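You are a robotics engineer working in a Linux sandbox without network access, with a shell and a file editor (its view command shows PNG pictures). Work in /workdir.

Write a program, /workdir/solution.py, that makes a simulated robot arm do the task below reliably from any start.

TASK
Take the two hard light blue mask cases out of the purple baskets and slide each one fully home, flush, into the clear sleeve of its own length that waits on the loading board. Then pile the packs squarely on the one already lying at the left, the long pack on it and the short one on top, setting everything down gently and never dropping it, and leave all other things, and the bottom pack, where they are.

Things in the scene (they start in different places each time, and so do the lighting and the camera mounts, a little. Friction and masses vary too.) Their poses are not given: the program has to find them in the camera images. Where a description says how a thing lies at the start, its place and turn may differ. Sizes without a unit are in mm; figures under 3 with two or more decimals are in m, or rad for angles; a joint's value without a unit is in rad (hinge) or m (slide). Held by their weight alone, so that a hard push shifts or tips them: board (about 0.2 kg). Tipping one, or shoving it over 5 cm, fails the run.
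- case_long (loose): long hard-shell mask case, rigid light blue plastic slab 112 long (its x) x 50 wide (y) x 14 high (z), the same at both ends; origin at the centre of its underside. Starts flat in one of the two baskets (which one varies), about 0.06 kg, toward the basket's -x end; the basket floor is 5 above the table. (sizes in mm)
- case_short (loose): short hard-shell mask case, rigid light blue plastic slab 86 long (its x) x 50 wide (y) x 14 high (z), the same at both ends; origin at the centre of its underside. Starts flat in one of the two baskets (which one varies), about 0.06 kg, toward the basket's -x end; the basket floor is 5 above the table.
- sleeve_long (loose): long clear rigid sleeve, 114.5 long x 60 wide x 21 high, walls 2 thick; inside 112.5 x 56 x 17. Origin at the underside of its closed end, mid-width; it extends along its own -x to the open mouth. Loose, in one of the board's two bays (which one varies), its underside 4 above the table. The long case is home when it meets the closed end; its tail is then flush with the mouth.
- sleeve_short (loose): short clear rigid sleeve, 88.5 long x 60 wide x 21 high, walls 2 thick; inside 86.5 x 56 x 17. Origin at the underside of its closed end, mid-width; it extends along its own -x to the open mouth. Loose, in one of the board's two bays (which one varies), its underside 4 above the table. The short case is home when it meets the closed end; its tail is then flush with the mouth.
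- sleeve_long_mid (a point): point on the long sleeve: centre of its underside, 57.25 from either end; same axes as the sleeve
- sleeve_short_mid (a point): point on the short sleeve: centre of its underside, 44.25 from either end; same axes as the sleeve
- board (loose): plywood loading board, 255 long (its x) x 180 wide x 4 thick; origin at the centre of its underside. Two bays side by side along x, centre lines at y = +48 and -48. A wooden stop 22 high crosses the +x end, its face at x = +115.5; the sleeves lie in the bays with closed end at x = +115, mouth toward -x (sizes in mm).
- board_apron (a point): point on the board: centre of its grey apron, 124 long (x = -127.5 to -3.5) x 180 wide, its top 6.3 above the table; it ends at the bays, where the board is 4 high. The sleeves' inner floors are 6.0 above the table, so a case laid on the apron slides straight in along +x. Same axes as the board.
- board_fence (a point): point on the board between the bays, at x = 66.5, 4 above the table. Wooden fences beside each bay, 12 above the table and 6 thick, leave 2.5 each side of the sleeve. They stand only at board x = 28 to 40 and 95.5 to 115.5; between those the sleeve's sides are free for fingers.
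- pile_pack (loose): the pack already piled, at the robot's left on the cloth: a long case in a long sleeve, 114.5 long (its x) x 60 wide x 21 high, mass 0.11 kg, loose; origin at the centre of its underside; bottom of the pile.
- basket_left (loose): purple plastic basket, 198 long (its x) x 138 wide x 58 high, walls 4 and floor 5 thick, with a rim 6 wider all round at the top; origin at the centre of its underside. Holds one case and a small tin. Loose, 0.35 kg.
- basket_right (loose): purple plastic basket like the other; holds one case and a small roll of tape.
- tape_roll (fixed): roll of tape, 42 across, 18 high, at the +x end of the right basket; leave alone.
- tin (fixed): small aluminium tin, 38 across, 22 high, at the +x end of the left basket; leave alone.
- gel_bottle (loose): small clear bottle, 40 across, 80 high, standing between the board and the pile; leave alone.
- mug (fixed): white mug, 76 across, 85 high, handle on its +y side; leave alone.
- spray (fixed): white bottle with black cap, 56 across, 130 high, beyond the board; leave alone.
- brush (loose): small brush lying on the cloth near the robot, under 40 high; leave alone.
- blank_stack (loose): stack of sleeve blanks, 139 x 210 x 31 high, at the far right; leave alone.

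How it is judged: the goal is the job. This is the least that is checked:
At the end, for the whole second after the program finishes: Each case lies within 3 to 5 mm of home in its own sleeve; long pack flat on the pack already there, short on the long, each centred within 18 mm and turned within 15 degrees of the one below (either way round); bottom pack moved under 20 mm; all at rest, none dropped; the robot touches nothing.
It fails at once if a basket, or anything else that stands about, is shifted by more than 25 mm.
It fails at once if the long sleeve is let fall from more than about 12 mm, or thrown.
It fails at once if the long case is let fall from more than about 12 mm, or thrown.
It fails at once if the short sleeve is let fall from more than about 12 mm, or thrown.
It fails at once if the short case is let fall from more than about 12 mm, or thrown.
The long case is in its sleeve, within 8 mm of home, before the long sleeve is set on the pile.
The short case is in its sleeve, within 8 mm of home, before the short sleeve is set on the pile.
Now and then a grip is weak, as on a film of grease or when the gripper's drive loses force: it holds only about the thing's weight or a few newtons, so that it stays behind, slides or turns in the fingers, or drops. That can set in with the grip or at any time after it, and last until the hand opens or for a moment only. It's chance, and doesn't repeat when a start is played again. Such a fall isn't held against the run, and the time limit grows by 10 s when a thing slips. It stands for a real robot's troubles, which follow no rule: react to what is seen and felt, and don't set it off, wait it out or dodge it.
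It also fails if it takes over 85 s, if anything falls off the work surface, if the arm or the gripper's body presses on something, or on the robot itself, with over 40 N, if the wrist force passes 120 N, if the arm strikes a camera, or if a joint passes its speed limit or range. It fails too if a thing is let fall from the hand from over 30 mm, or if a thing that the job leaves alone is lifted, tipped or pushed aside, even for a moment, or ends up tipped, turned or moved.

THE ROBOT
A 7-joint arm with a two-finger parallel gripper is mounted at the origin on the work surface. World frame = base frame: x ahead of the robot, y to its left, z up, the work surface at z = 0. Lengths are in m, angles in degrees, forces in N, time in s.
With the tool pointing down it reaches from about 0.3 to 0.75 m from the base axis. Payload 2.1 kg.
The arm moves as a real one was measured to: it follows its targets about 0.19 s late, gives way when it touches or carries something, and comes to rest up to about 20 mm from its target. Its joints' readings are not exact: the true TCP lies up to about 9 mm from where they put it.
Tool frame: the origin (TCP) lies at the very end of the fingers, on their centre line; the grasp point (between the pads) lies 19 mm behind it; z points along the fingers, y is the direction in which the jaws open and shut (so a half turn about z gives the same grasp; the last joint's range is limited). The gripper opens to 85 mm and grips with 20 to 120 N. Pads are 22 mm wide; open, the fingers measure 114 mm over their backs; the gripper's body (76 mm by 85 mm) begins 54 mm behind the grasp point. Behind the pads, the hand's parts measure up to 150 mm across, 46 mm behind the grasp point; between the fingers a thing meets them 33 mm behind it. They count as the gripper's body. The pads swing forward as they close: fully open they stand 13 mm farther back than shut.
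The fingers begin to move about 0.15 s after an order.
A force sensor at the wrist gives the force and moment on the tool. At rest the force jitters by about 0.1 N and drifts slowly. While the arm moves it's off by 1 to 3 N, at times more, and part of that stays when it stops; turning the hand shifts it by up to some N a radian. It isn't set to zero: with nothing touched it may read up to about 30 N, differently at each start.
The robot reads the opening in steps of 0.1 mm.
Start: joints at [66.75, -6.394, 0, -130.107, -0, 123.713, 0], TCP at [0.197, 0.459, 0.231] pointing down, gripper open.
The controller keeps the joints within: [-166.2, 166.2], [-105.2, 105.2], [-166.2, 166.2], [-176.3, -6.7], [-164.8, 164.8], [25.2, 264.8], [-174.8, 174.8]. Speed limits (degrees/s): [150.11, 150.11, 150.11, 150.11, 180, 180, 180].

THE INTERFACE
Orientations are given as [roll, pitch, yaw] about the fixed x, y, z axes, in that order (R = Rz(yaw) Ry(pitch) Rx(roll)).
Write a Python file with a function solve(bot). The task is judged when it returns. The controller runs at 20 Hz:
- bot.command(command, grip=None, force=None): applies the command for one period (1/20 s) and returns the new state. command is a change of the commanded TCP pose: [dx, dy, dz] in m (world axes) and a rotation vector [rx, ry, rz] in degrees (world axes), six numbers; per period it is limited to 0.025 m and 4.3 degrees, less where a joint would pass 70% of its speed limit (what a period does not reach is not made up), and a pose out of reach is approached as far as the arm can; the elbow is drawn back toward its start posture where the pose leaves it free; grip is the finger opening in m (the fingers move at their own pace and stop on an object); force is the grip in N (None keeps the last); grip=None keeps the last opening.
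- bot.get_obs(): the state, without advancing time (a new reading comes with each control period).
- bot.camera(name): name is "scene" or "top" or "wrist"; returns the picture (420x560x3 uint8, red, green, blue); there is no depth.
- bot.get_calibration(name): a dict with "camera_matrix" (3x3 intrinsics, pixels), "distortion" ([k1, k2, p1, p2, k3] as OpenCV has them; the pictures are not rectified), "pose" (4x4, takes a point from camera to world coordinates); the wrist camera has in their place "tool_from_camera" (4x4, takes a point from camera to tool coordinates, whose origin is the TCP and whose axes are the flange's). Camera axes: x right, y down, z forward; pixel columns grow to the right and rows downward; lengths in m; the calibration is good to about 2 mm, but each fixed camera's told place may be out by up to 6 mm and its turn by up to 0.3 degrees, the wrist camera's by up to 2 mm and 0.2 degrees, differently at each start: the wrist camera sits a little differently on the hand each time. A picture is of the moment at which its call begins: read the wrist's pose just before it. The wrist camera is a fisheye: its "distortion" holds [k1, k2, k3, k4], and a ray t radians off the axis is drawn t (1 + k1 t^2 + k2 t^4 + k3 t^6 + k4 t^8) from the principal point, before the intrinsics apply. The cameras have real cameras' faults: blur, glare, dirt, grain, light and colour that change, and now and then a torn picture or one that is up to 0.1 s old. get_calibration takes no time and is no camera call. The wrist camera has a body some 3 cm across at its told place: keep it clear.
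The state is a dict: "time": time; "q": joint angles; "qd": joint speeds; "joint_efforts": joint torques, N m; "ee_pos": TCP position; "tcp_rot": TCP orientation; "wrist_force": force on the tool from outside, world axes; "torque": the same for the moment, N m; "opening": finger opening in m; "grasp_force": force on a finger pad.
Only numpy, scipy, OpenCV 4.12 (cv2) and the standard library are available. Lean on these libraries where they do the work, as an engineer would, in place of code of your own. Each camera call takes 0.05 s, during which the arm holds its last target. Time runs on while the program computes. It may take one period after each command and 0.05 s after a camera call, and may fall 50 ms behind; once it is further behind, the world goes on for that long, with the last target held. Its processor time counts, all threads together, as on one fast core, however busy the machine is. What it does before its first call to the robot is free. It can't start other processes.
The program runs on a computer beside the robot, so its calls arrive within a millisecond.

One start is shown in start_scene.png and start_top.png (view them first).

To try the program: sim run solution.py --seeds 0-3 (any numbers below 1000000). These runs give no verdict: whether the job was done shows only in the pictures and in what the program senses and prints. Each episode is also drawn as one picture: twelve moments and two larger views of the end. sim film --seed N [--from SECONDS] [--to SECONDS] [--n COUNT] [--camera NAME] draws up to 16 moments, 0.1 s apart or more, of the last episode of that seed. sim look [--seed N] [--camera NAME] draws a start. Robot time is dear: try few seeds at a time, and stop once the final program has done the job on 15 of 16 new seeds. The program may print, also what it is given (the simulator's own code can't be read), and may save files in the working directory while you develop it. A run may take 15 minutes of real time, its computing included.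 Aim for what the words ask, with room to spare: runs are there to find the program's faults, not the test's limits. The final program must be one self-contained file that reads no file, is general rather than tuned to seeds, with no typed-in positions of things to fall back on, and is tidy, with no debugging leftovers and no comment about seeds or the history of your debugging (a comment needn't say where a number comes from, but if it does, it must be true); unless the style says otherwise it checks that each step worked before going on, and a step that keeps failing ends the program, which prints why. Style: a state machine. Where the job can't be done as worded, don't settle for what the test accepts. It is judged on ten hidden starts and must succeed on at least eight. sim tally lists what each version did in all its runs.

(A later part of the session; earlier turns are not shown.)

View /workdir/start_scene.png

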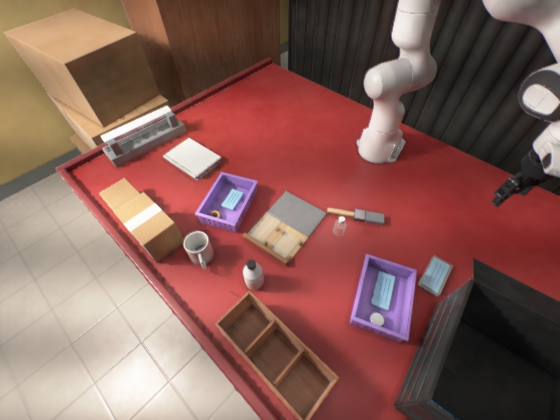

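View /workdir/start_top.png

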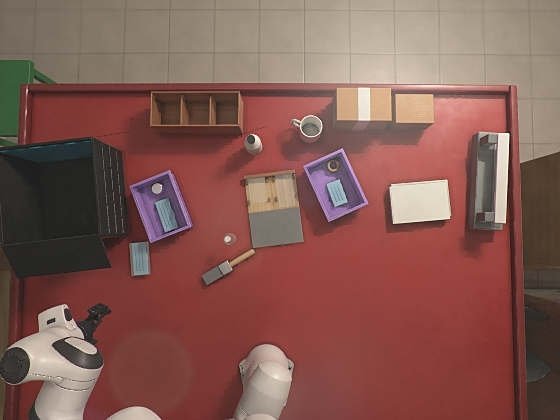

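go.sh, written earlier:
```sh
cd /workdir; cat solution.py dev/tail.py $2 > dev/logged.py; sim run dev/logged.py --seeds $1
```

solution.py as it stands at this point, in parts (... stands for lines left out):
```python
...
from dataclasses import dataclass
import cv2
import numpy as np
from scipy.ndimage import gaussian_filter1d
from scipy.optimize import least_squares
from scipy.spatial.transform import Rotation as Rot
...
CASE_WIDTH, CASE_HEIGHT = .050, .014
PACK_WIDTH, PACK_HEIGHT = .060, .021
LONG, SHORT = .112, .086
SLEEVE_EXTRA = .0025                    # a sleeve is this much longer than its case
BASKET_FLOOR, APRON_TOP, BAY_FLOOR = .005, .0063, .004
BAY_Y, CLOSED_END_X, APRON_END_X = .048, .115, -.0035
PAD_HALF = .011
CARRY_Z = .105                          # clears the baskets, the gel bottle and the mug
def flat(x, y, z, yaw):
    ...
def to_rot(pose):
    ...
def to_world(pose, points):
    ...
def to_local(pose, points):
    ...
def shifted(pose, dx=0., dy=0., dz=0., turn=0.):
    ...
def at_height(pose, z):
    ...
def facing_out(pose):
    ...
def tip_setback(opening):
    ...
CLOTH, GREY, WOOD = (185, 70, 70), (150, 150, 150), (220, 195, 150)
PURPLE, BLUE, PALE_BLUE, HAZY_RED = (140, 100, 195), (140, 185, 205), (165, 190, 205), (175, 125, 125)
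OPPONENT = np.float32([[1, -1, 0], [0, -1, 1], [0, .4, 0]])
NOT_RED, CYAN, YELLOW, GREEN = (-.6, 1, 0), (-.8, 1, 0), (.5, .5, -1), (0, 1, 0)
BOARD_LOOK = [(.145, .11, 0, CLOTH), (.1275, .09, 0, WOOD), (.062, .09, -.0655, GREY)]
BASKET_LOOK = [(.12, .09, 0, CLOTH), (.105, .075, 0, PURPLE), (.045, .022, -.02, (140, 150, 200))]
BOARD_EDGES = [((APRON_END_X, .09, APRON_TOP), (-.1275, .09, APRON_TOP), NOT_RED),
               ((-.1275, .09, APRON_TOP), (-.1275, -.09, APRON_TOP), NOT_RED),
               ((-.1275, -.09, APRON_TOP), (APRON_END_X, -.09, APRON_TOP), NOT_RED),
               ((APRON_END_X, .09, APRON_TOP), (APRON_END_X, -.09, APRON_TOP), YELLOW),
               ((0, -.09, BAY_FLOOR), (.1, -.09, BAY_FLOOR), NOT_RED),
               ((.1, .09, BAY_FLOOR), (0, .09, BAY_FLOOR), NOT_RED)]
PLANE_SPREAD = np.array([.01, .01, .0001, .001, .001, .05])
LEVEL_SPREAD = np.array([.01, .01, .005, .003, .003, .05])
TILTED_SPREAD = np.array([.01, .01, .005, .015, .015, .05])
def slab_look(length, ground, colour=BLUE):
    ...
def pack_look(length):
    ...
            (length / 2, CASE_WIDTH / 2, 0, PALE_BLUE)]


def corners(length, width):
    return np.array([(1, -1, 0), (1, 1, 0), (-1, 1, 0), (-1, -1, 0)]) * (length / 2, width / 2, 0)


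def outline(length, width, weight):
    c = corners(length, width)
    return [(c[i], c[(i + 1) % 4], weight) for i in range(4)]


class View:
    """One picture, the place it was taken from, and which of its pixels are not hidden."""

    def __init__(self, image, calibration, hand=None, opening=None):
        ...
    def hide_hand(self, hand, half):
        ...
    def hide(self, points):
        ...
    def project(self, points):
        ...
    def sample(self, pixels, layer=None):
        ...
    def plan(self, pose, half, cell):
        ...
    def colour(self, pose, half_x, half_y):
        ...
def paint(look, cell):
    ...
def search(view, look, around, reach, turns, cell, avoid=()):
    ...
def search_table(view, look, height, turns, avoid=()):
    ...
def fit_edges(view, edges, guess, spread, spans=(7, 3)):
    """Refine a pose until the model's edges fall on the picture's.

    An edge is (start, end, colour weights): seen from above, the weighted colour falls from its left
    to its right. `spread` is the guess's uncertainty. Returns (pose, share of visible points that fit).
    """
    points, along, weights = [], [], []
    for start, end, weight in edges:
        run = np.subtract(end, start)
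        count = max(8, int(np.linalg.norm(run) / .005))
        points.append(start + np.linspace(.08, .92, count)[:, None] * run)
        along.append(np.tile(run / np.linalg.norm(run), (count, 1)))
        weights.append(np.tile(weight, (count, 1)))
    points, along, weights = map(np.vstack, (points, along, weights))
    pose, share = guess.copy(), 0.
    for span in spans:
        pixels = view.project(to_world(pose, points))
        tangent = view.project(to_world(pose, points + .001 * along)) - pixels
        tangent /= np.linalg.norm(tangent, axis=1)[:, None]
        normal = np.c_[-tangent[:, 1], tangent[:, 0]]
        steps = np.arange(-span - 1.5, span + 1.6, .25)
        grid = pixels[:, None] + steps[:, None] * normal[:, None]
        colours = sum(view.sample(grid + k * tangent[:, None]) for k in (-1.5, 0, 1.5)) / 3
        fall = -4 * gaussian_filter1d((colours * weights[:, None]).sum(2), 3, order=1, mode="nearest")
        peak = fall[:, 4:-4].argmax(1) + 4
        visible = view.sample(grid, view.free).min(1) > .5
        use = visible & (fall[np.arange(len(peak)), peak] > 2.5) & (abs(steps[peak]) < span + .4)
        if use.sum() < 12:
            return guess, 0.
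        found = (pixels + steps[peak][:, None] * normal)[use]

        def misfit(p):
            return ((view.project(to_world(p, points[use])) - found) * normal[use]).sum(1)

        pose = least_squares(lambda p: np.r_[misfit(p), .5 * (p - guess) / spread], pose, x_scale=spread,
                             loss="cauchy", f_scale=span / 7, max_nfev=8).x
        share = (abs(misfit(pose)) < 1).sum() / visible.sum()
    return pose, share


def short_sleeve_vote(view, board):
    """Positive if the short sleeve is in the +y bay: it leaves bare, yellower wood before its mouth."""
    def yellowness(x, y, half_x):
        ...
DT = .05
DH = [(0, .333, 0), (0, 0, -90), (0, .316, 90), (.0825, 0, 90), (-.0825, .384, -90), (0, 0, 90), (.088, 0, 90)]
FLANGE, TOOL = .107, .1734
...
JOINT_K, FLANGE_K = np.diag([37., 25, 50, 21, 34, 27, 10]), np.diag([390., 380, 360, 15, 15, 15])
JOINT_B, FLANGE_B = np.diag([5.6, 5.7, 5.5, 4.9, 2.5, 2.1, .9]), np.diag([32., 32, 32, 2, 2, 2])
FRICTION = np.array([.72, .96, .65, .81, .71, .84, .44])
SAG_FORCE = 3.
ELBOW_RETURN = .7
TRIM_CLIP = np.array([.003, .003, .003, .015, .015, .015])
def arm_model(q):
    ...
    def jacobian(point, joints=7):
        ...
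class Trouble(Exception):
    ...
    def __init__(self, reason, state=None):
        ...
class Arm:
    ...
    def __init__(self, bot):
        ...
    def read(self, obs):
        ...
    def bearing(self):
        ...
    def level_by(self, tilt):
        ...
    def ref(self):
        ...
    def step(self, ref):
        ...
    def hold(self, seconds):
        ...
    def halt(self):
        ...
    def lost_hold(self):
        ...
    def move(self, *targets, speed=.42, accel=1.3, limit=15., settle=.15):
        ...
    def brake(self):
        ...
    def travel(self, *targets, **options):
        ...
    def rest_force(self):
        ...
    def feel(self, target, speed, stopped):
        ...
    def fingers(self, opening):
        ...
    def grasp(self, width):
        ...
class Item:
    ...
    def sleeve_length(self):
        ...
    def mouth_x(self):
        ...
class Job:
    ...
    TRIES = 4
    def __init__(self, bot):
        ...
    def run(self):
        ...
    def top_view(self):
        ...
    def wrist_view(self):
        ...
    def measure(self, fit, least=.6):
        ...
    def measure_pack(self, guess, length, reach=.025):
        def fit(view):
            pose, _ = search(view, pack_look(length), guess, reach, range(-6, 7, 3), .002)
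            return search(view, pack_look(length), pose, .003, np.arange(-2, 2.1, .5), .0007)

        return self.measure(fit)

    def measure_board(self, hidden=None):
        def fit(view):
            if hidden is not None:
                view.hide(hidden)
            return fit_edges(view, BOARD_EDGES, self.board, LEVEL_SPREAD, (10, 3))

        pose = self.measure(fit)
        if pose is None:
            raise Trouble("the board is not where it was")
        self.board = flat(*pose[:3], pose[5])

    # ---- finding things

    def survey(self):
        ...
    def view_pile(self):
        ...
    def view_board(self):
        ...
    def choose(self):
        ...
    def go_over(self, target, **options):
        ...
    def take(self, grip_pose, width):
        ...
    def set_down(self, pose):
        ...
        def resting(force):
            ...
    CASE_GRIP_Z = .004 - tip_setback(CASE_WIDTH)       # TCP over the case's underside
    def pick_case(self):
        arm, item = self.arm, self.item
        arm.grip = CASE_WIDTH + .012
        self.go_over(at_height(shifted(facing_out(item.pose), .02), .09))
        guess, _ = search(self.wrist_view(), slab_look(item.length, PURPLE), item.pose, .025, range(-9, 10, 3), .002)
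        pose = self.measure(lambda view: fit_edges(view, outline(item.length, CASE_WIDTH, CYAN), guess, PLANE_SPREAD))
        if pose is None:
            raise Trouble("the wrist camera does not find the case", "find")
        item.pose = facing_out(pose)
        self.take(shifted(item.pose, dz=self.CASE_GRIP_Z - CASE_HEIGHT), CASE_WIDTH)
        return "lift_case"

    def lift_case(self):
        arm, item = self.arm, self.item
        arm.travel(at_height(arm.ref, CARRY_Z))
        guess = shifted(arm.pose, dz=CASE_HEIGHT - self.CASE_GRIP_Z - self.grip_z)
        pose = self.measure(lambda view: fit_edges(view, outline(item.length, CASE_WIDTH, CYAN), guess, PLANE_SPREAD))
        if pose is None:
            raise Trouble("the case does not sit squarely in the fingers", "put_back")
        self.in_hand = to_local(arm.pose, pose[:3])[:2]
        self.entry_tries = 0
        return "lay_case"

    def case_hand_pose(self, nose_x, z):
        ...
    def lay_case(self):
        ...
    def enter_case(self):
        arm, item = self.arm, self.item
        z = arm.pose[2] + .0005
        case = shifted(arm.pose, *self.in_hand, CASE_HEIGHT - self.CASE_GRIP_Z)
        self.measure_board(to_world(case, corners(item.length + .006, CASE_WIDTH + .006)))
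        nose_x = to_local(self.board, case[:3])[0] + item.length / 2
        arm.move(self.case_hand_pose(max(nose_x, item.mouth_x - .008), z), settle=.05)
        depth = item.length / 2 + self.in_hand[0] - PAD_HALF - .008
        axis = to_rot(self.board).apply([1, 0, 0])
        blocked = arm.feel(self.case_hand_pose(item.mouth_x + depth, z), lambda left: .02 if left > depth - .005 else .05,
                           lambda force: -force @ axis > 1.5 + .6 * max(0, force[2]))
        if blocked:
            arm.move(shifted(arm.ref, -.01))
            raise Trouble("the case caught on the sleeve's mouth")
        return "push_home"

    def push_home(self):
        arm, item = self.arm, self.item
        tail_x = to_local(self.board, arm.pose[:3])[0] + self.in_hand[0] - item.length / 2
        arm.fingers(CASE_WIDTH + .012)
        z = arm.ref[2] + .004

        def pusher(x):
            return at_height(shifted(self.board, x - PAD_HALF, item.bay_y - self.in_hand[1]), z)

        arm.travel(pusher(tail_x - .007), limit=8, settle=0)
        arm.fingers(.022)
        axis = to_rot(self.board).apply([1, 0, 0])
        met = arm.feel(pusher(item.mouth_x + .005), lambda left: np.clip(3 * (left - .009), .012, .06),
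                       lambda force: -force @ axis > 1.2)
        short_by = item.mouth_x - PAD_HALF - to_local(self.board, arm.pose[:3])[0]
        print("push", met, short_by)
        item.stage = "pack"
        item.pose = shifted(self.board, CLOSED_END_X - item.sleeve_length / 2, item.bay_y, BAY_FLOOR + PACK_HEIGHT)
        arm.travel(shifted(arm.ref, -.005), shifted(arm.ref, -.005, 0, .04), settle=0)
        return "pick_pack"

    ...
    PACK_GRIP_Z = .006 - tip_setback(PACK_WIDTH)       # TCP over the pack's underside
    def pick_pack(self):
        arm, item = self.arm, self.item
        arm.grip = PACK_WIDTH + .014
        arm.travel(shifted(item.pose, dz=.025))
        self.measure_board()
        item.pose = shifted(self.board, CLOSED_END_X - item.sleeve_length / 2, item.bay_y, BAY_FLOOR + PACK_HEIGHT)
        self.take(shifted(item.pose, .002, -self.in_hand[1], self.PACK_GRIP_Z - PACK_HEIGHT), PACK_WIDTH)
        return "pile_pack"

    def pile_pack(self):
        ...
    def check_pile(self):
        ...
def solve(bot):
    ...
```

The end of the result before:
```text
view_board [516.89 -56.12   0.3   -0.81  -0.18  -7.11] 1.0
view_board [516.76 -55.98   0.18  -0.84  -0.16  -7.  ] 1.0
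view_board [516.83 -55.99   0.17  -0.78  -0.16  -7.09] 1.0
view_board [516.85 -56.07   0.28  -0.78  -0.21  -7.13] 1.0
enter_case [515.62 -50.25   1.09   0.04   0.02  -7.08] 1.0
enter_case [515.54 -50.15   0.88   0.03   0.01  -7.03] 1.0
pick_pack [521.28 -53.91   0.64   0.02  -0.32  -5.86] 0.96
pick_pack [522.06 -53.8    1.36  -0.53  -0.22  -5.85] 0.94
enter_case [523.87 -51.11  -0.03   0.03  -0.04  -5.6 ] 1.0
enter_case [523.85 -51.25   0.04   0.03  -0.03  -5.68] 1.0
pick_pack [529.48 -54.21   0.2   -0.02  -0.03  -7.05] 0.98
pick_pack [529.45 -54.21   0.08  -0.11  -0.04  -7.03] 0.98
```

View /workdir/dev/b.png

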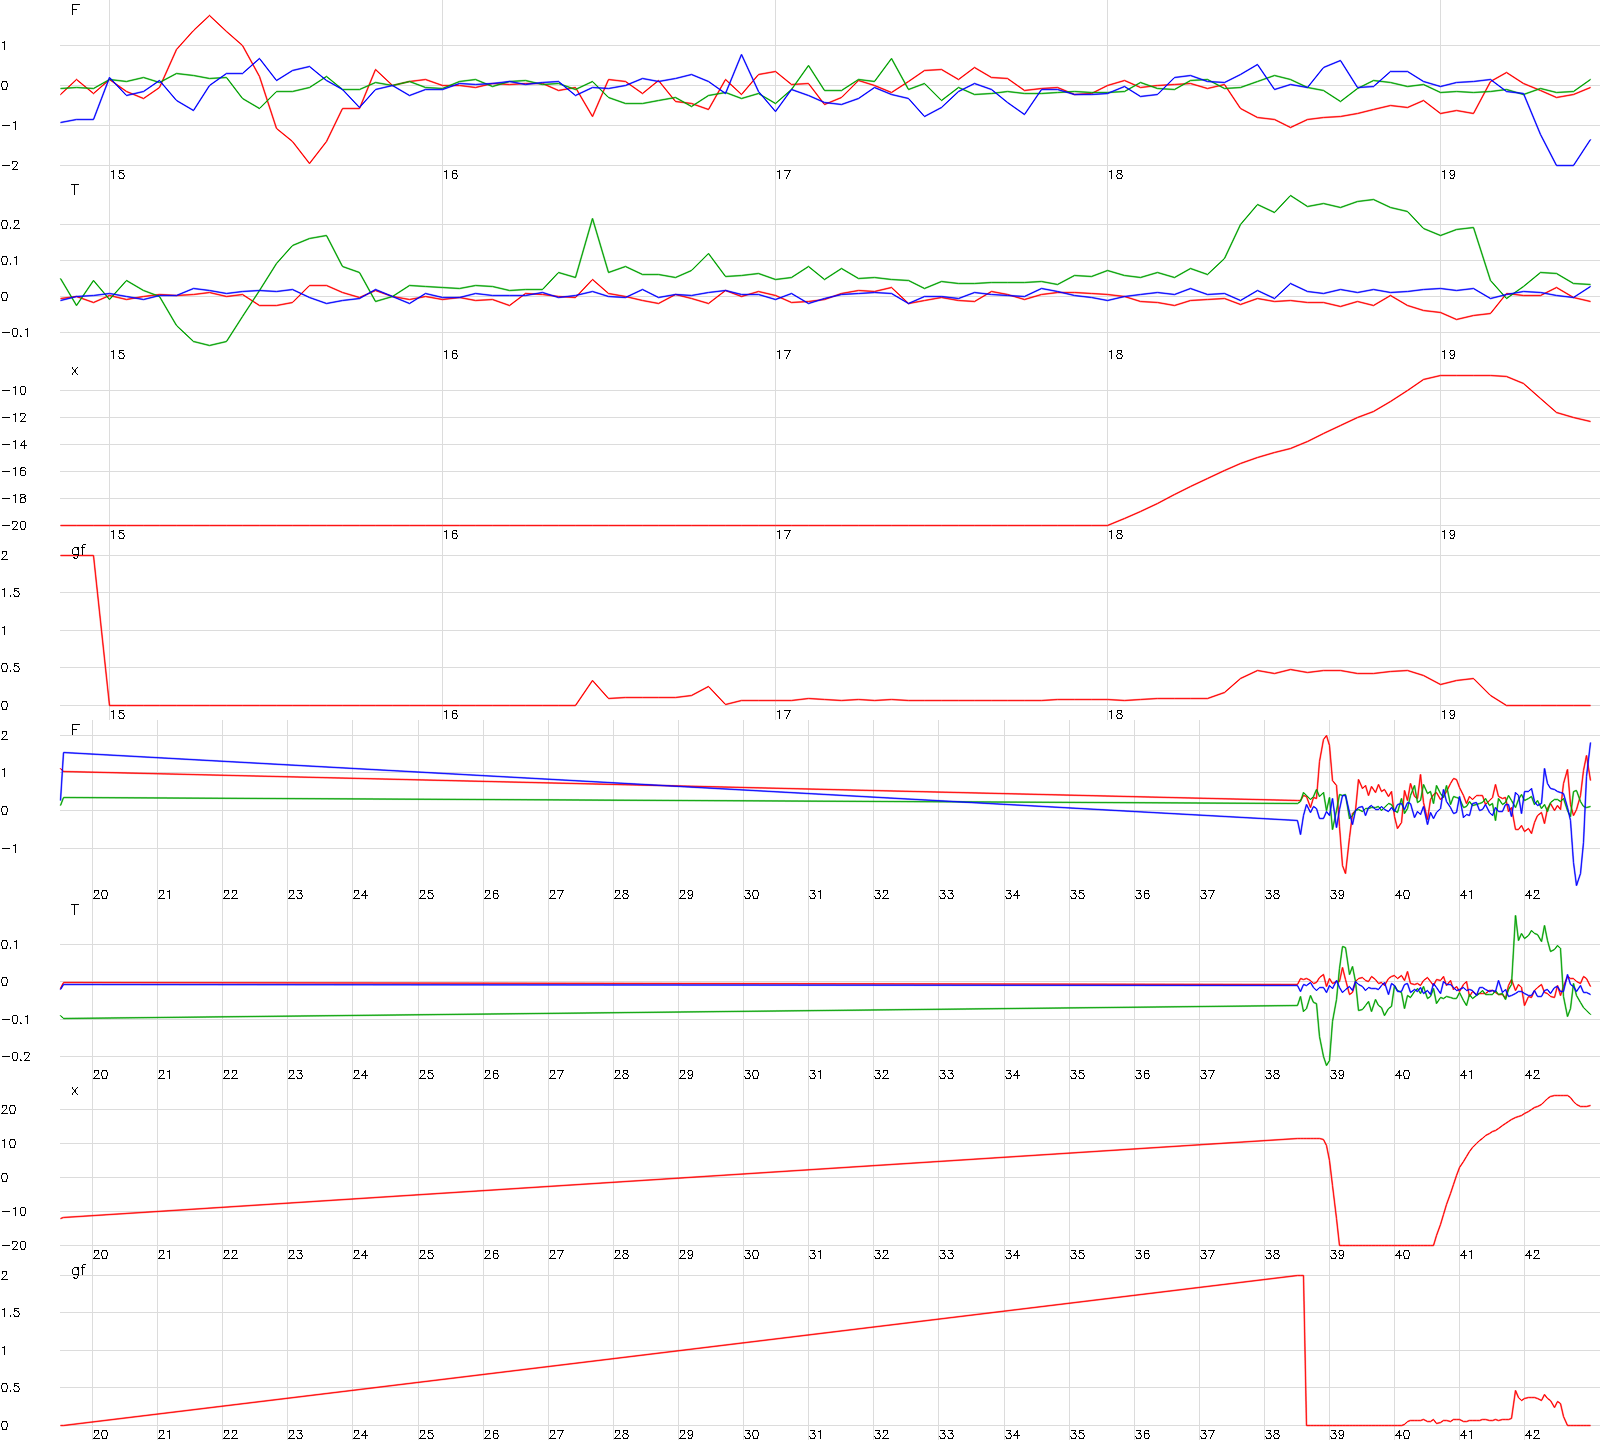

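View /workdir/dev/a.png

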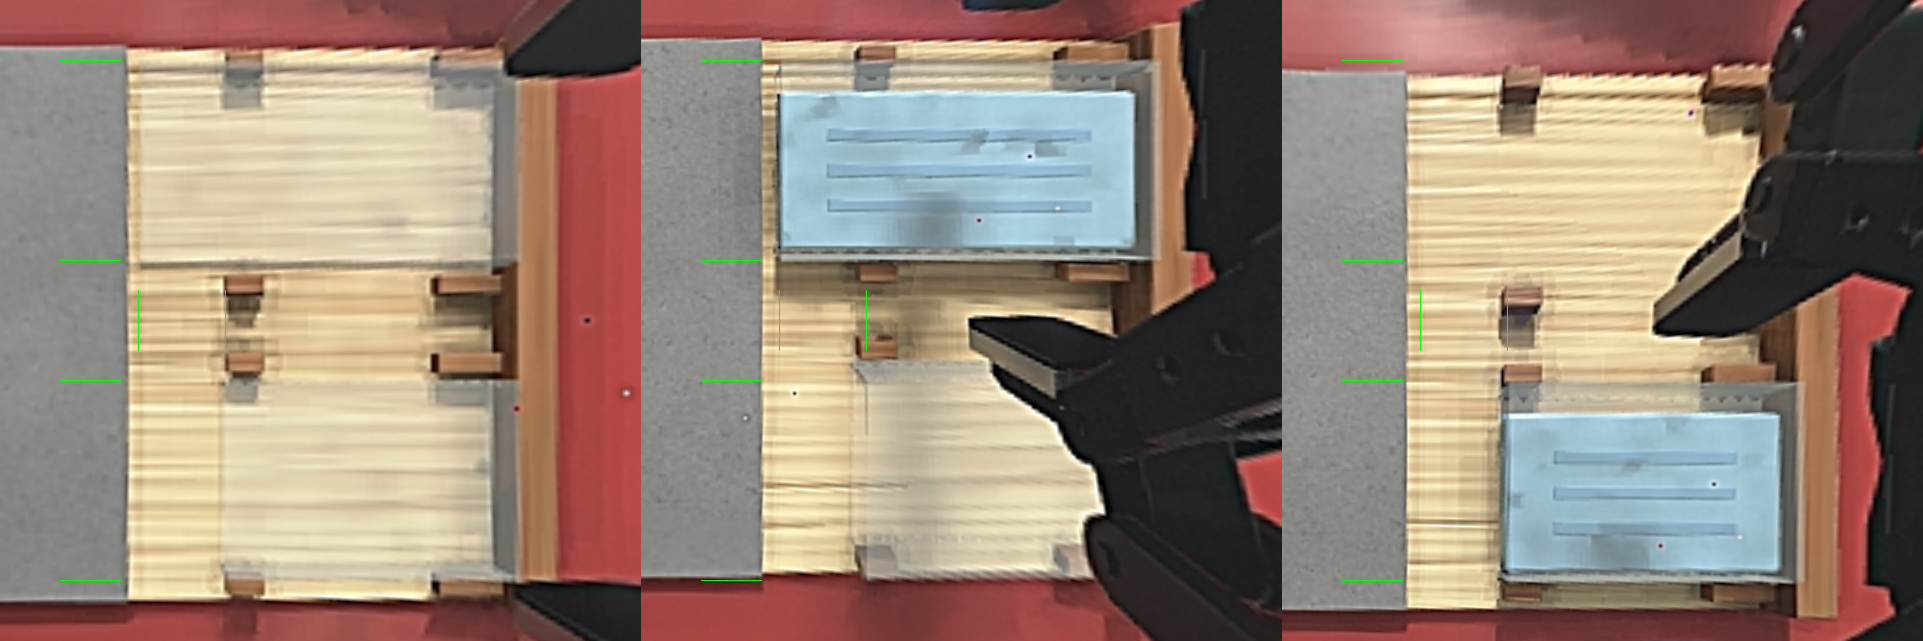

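```bash
cd /workdir; cat > dev/an2.py <<'E'
import pickle,sys,numpy as np
sys.path[:0]=['/workdir','/workdir/dev']
from solution import *
np.set_printoptions(precision=2,suppress=True,linewidth=200);U=np.array([1e3]*3+[57.3]*3)
d=pickle.load(open('dev/runs/%s.pkl'%sys.argv[1],'rb'));out=[];last=None
for s in d['shots']:
  if s['state'] in('lift_case','enter_case') and last!=s['state']:
    v=View(s['im'],d['cal']['wrist'],s['hand'],s['o']['opening']);L=s['item']['length']
    c,sh=fit_edges(v,outline(L,.05,CYAN),shifted(s['hand'],dz=.012),PLANE_SPREAD);print(s['state'],s['hand']*U,'case',to_local(s['hand'],c[:3])*1e3,np.degrees(c[5]-s['hand'][5]),sh)
    if s['state']=='enter_case':
      p,sh=fit_edges(v,BOARD_EDGES,s['board'],TILTED_SPREAD,(5,3));print('  nomask',p*U,sh,'prior',s['board']*U)
      v.hide(to_world(shifted(s['hand'],dz=.013),corners(L+.006,.056)))
      p,sh=fit_edges(v,BOARD_EDGES,s['board'],TILTED_SPREAD,(10,3));print('  mask',p*U,sh)
      m=cv2.resize((s['im'][...,::-1]*(.7+.3*v.free[...,None])).astype(np.uint8),None,fx=3,fy=3,interpolation=cv2.INTER_CUBIC)
      for pp,E in((p,BOARD_EDGES),(c,outline(L,.05,CYAN))):
       for a,b,_ in E:
        for q in v.project(to_world(pp,np.linspace(a,b,20))):cv2.circle(m,tuple(((q+.5)*3).astype(int)),1,(0,255,0),-1)
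      out.append(m[380:1050,330:1350])
  last=s['state']
cv2.imwrite('dev/a.png',np.hstack(out))
E
python3 dev/an2.py 6112
```

View /workdir/dev/a.png

```text
lift_case [ 499.63 -316.87  102.95    0.15   -0.03    6.62] case [-0.91 -0.66 12.  ] -0.46108435392781166 0.7083333333333334
enter_case [447.19 -96.13   8.57  -0.    -0.14  -6.98] case [-1.69 -0.34 12.  ] -0.20773072546015303 0.68
  nomask [515.41 -51.78   0.98   0.03   0.02  -7.11] 0.8461538461538461 prior [516.44 -54.45   0.43   0.     0.    -7.04]
  mask [515.62 -50.25   1.09   0.04   0.02  -7.08] 1.0
lift_case [570.81 270.71 103.23   0.09   0.09   5.35] case [-0.54  0.49 11.98] -0.18059366332113003 0.8
enter_case [477.92  -0.7    8.79   0.08  -0.18  -5.82] case [-1.15 -0.12 12.  ] 0.008712018841226136 0.75
  nomask [523.88 -51.15  -0.     0.08   0.    -5.66] 1.0 prior [521.67 -53.94   0.8    0.     0.    -5.88]
  mask [523.87 -51.11  -0.03   0.03  -0.04  -5.6 ] 1.0
```

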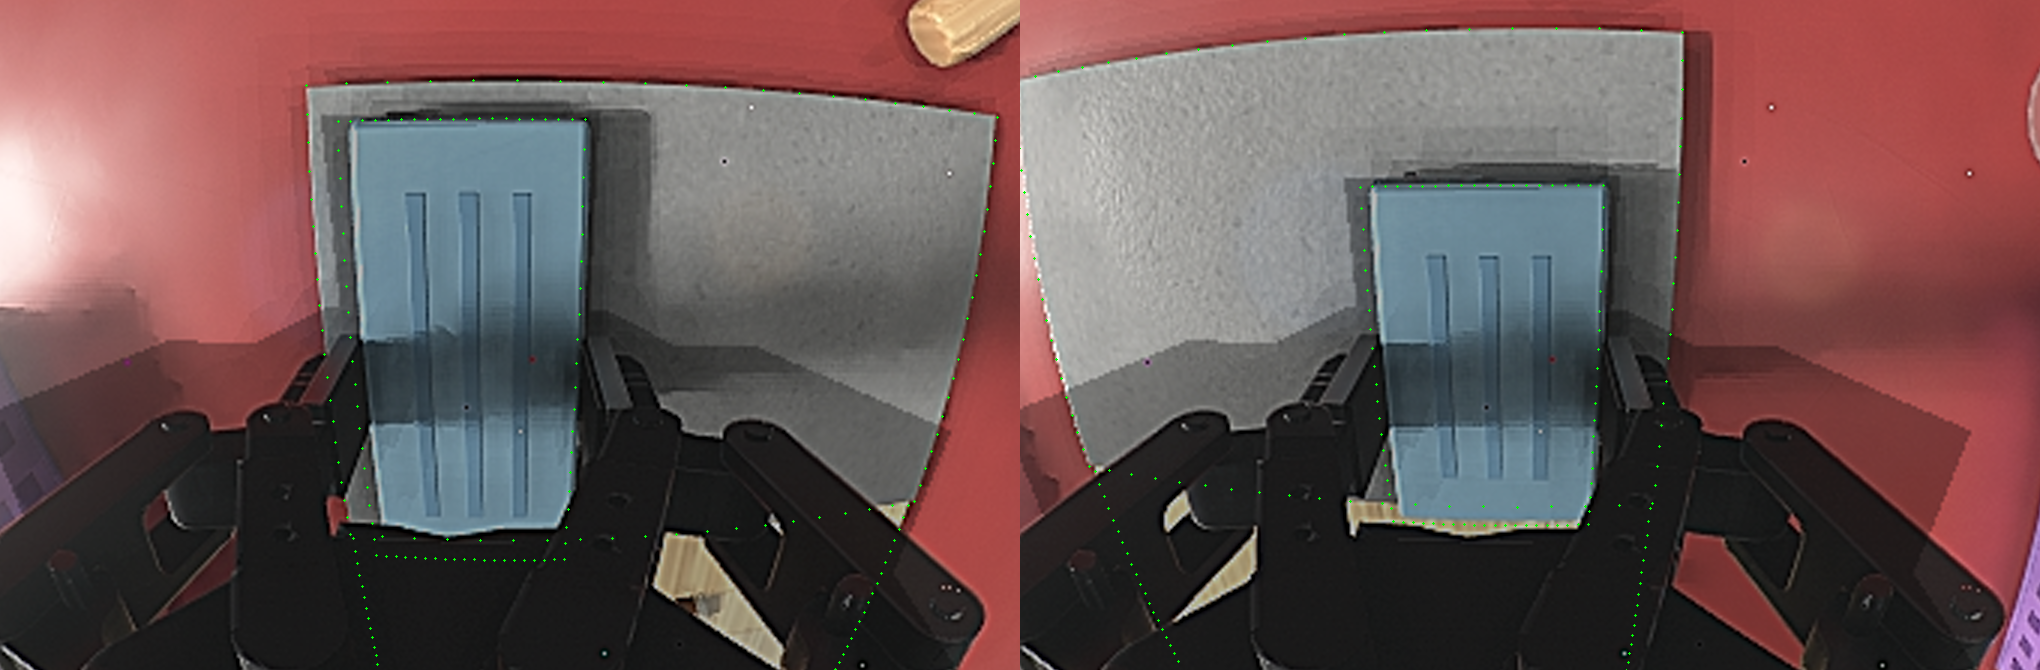

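```bash
cd /workdir; python3 - <<'E'
s=open('solution.py').read()
def rep(a,b,n=1):
    global s
    assert s.count(a)==n,(a,s.count(a))
    s=s.replace(a,b)
rep("""        pose = least_squares(lambda p: np.r_[misfit(p), .5 * (p - guess) / spread], pose, x_scale=spread,
                             loss="cauchy", f_scale=span / 7, max_nfev=8).x
""","""        def cost(p):
            error = misfit(p)
            return np.r_[error / (1 + (error * 5 / span) ** 2) ** .3, (p - guess) / spread]

        pose = least_squares(cost, pose, x_scale=spread, max_nfev=8).x
""")
rep("def outline(length, width, weight):\n    c = corners(length, width)\n    return [(c[i], c[(i + 1) % 4], weight) for i in range(4)]",
"def case_edges(length):\n    \"\"\"The outline of a case's top face, which shows 1 mm inside its sides.\"\"\"\n    c = corners(length - .002, CASE_WIDTH - .002)\n    return [(c[i], c[(i + 1) % 4], CYAN) for i in range(4)]")
rep("outline(item.length, CASE_WIDTH, CYAN)","case_edges(item.length)",2)
rep("guess, PLANE_SPREAD))\n        if pose is None:\n            raise Trouble(\"the case does","guess, LEVEL_SPREAD))\n        if pose is None:\n            raise Trouble(\"the case does")
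rep("""    def measure_board(self, hidden=None):
        def fit(view):
            if hidden is not None:
                view.hide(hidden)
            return fit_edges(view, BOARD_EDGES, self.board, LEVEL_SPREAD, (10, 3))

        pose = self.measure(fit)
""","""    def measure_board(self):
        pose = self.measure(lambda view: fit_edges(view, BOARD_EDGES, self.board, LEVEL_SPREAD, (10, 3)))
""")
rep("self.measure_board(to_world(case, corners(item.length + .006, CASE_WIDTH + .006)))","self.measure_board()")
rep("lambda force: -force @ axis > 1.2)","lambda force: arm.obs['grasp_force'] > .25)")
open('solution.py','w').write(s)
E
cat > dev/h_snap.py <<'E'
def _hook(j,L):
    def wrap(n):
        f=getattr(j.arm,n)
        def g(*a,**k):
            r=f(*a,**k)
            if L.state in('lay_case','enter_case','push_home','pick_pack'):
                j.arm.hold(.1);st=L.state;L.state='x_'+st+'_'+n;j.wrist_view();L.state=st
            return r
        setattr(j.arm,n,g)
    for n in('move','feel','fingers'):wrap(n)
E
cat > dev/an3.py <<'E'
import pickle,sys,numpy as np
sys.path[:0]=['/workdir','/workdir/dev']
from solution import *
np.set_printoptions(precision=2,suppress=True,linewidth=200);U=np.array([1e3]*3+[57.3]*3)
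d=pickle.load(open('dev/runs/%s.pkl'%sys.argv[1],'rb'))
for s in d['shots']:
  if s['state'][:2]=='x_' or s['state']=='lift_case':
    v=View(s['im'],d['cal']['wrist'],s['hand'],s['o']['opening']);L=s['item']['length']
    p,sh=fit_edges(v,BOARD_EDGES,s['board'],LEVEL_SPREAD,(10,3))
    c,_=search(v,slab_look(L,GREY),at_height(s['hand'],max(.02+p[2],s['hand'][2]+.012 if s['o']['grasp_force']>5 else 0)),.01,[0],.002)
    c,s2=fit_edges(v,case_edges(L),c,LEVEL_SPREAD)
    print('%-22s %.1f'%(s['state'],s['o']['time']),p*U,'%.2f'%sh,'hand',to_local(p,s['hand'][:3])*1e3,'case',to_local(s['hand'],c[:3])*1e3,'%.2f q3 %.1f'%(s2,s['o']['q'][2]))
E
sh dev/go.sh 2 dev/h_snap.py; python3 dev/an3.py 6112;python3 dev/an.py 6112 >/dev/null
```

View /workdir/dev/a.png

```text
seed 2: ran (53.92 s, 0.32 s of it while the program computed)
  peaks (forces smoothed over 0.04 s; joint_speed as a share of its limit): {'wrist_N': 10.34, 'joint_speed': 0.36}
  printed:
    case down 0.18387408731249283 1.2619828608858001
    push True 0.00023659781419411302
    pack down 0.10258935212229675 1.3580028056466644
    piled [1.9 0.6 0.  0.  0.  8.7]
    case down -0.10189318917853962 1.6344301668893608
    push True 0.00021816453500962153
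    pack down 12.116042445996552 13.453873104577088
    piled [ -3.4  -0.2   0.    0.    0.  -17.5]
    Both packs are piled, at 52.5 s.
    tag 6112 vote 0.091 tilt [-0.6 -0.3] in_hand [-1.   0.9]
    survey@0.0 view_pile@0.3 view_board@1.9 choose@4.4 pick_case@4.4 lift_case@8.1 lay_case@9.2 enter_case@13.3 measure_board@13.3 push_home@15.4 pick_pack@20.3 measure_board@21.2 pile_pack@23.0 check_pile@28.2 choose@29.3 pick_case@29.3 lift_case@32.8 lay_case@33.7 enter_case@38.0 measure_board@38.0 push_home@39.9 pick_pack@44.6 measure_board@45.4 pile_pack@47.1 check_pile@51.4 choose@52.5
seed 2 drawn, picture: /workdir/pics/film_7_2.png
1 run
lift_case              8.9 [510.02 -56.56   1.23   0.2   -0.1   -6.92] 0.95 hand [  19.68 -259.05  102.85] case [-10.15   1.12  10.99] 0.79 q3 -5.9
lift_case              9.0 [510.68 -56.88   0.85   0.21  -0.1   -6.95] 0.95 hand [  19.77 -257.33  103.55] case [-12.87   1.06  11.08] 0.80 q3 -5.7
lift_case              9.1 [510.72 -56.97   0.86   0.21  -0.11  -6.97] 0.95 hand [  20.81 -256.31  104.  ] case [-13.03   0.99  10.89] 0.77 q3 -5.6
lift_case              9.2 [510.67 -57.     0.94   0.21  -0.11  -6.95] 0.95 hand [  20.4  -256.97  103.93] case [-10.84   1.06  11.  ] 0.74 q3 -5.6
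x_lay_case_move        10.7 [515.71 -50.13   0.28   0.    -0.    -6.89] 1.00 hand [-65.44 -54.6   19.98] case [-8.19 -0.58 23.63] 1.00 q3 3.5
x_lay_case_feel        12.0 [515.62 -49.97   0.19   0.    -0.    -6.88] 1.00 hand [-62.87 -54.44   8.5 ] case [-9.87  0.86 10.84] 0.93 q3 2.1
x_lay_case_fingers     12.4 [515.63 -49.98   0.27   0.    -0.    -6.87] 1.00 hand [-62.96 -54.44   8.52] case [-9.77  0.89 10.56] 0.93 q3 2.1
x_lay_case_move        12.8 [515.67 -49.97   0.25   0.    -0.    -6.85] 1.00 hand [-63.67 -54.47   7.62] case [-9.13  0.94 11.63] 0.93 q3 2.1
x_lay_case_fingers     13.2 [515.55 -50.02   0.16   0.    -0.    -6.9 ] 1.00 hand [-63.42 -54.43   7.96] case [-9.36  0.92 11.3 ] 0.96 q3 2.0
x_push_home_fingers    15.7 [515.81 -51.29   0.16   0.01   0.    -6.91] 0.88 hand [-18.84 -48.61   8.34] case [-8.    0.95 10.77] 0.75 q3 1.1
x_push_home_move       16.4 [515.66 -49.29   0.23   0.    -0.    -6.91] 1.00 hand [-91.22 -49.62  12.43] case [10.    0.    7.57] 0.00 q3 0.5
x_push_home_fingers    17.0 [515.72 -49.4    0.18   0.    -0.    -6.95] 1.00 hand [-91.85 -49.63  12.13] case [ 5.99 -8.    7.88] 0.00 q3 0.5
x_push_home_feel       19.6 [516.75 -51.73   0.11   0.03  -0.01  -6.69] 1.00 hand [-12.25 -48.43  12.82] case [ -0.   -10.     7.21] 0.00 q3 0.4
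x_push_home_move       20.3 [516.5  -51.94   0.09   0.     0.    -6.75] 1.00 hand [-16.41 -48.77  52.85] case [ -0.18 -10.01 -32.85] 0.00 q3 0.4
x_pick_pack_move       21.1 [517.86 -53.89   1.31  -0.08   0.01  -6.74] 0.92 hand [ 55.24 -45.46  49.75] case [ -0.09   2.26 -14.29] 1.00 q3 0.4
lift_case              33.6 [522.73 -56.08  -1.54  -0.14  -0.03  -6.77] 0.72 hand [  8.51 329.98 105.35] case [-0.65  0.84 11.8 ] 1.00 q3 -1.8
lift_case              33.7 [522.86 -55.79  -1.28  -0.17  -0.02  -6.71] 0.72 hand [  8.84 329.54 105.71] case [-0.64  0.86 11.86] 1.00 q3 -1.8
x_lay_case_move        35.5 [519.36 -50.79   0.18   0.    -0.01  -6.56] 1.00 hand [-54.09  43.82  20.36] case [-0.3   0.74 11.48] 1.00 q3 -8.1
x_lay_case_feel        36.7 [519.28 -50.7    0.2    0.    -0.    -6.52] 1.00 hand [-52.02  44.17   8.25] case [-0.55  0.82 11.57] 1.00 q3 -6.1
x_lay_case_fingers     37.1 [519.35 -50.7    0.21   0.     0.01  -6.5 ] 1.00 hand [-52.08  44.71   8.21] case [-0.62  0.86 11.58] 1.00 q3 -5.6
x_lay_case_move        37.5 [519.32 -50.7    0.27   0.    -0.    -6.5 ] 1.00 hand [-52.71  44.19   7.18] case [-0.12  1.4  12.66] 1.00 q3 -5.1
x_lay_case_fingers     37.9 [519.21 -50.73   0.15   0.     0.    -6.52] 1.00 hand [-52.43  44.33   7.48] case [-0.08  0.87 12.25] 1.00 q3 -4.6
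x_push_home_fingers    40.3 [519.29 -52.47   0.35  -0.03  -0.01  -6.65] 0.89 hand [ 7.11 48.69  7.71] case [-0.04  0.96 11.98] 0.88 q3 -2.7
x_push_home_move       40.9 [519.19 -50.56   0.15   0.     0.    -6.48] 1.00 hand [-53.35  46.65  12.45] case [8.   4.   7.56] 0.00 q3 -2.0
x_push_home_fingers    41.5 [519.38 -50.63   0.2    0.     0.    -6.5 ] 1.00 hand [-54.41  46.9   11.74] case [5.99 8.   8.27] 0.00 q3 -1.9
x_push_home_feel       43.9 [520.33 -52.53   0.25  -0.07  -0.    -6.83] 0.99 hand [13.77 48.76 12.25] case [6.   8.   7.81] 0.00 q3 -1.2
x_push_home_move       44.6 [519.1  -52.65   3.89  -0.03   0.02  -6.87] 0.98 hand [10.39 48.82 48.47] case [ -0.14   9.95 -28.46] 0.00 q3 -1.2
x_pick_pack_move       45.4 [520.34 -54.2    0.5   -0.07  -0.02  -6.96] 0.99 hand [68.51 51.57 50.  ] case [ -1.29   1.7  -17.08] 1.00 q3 -1.0
```

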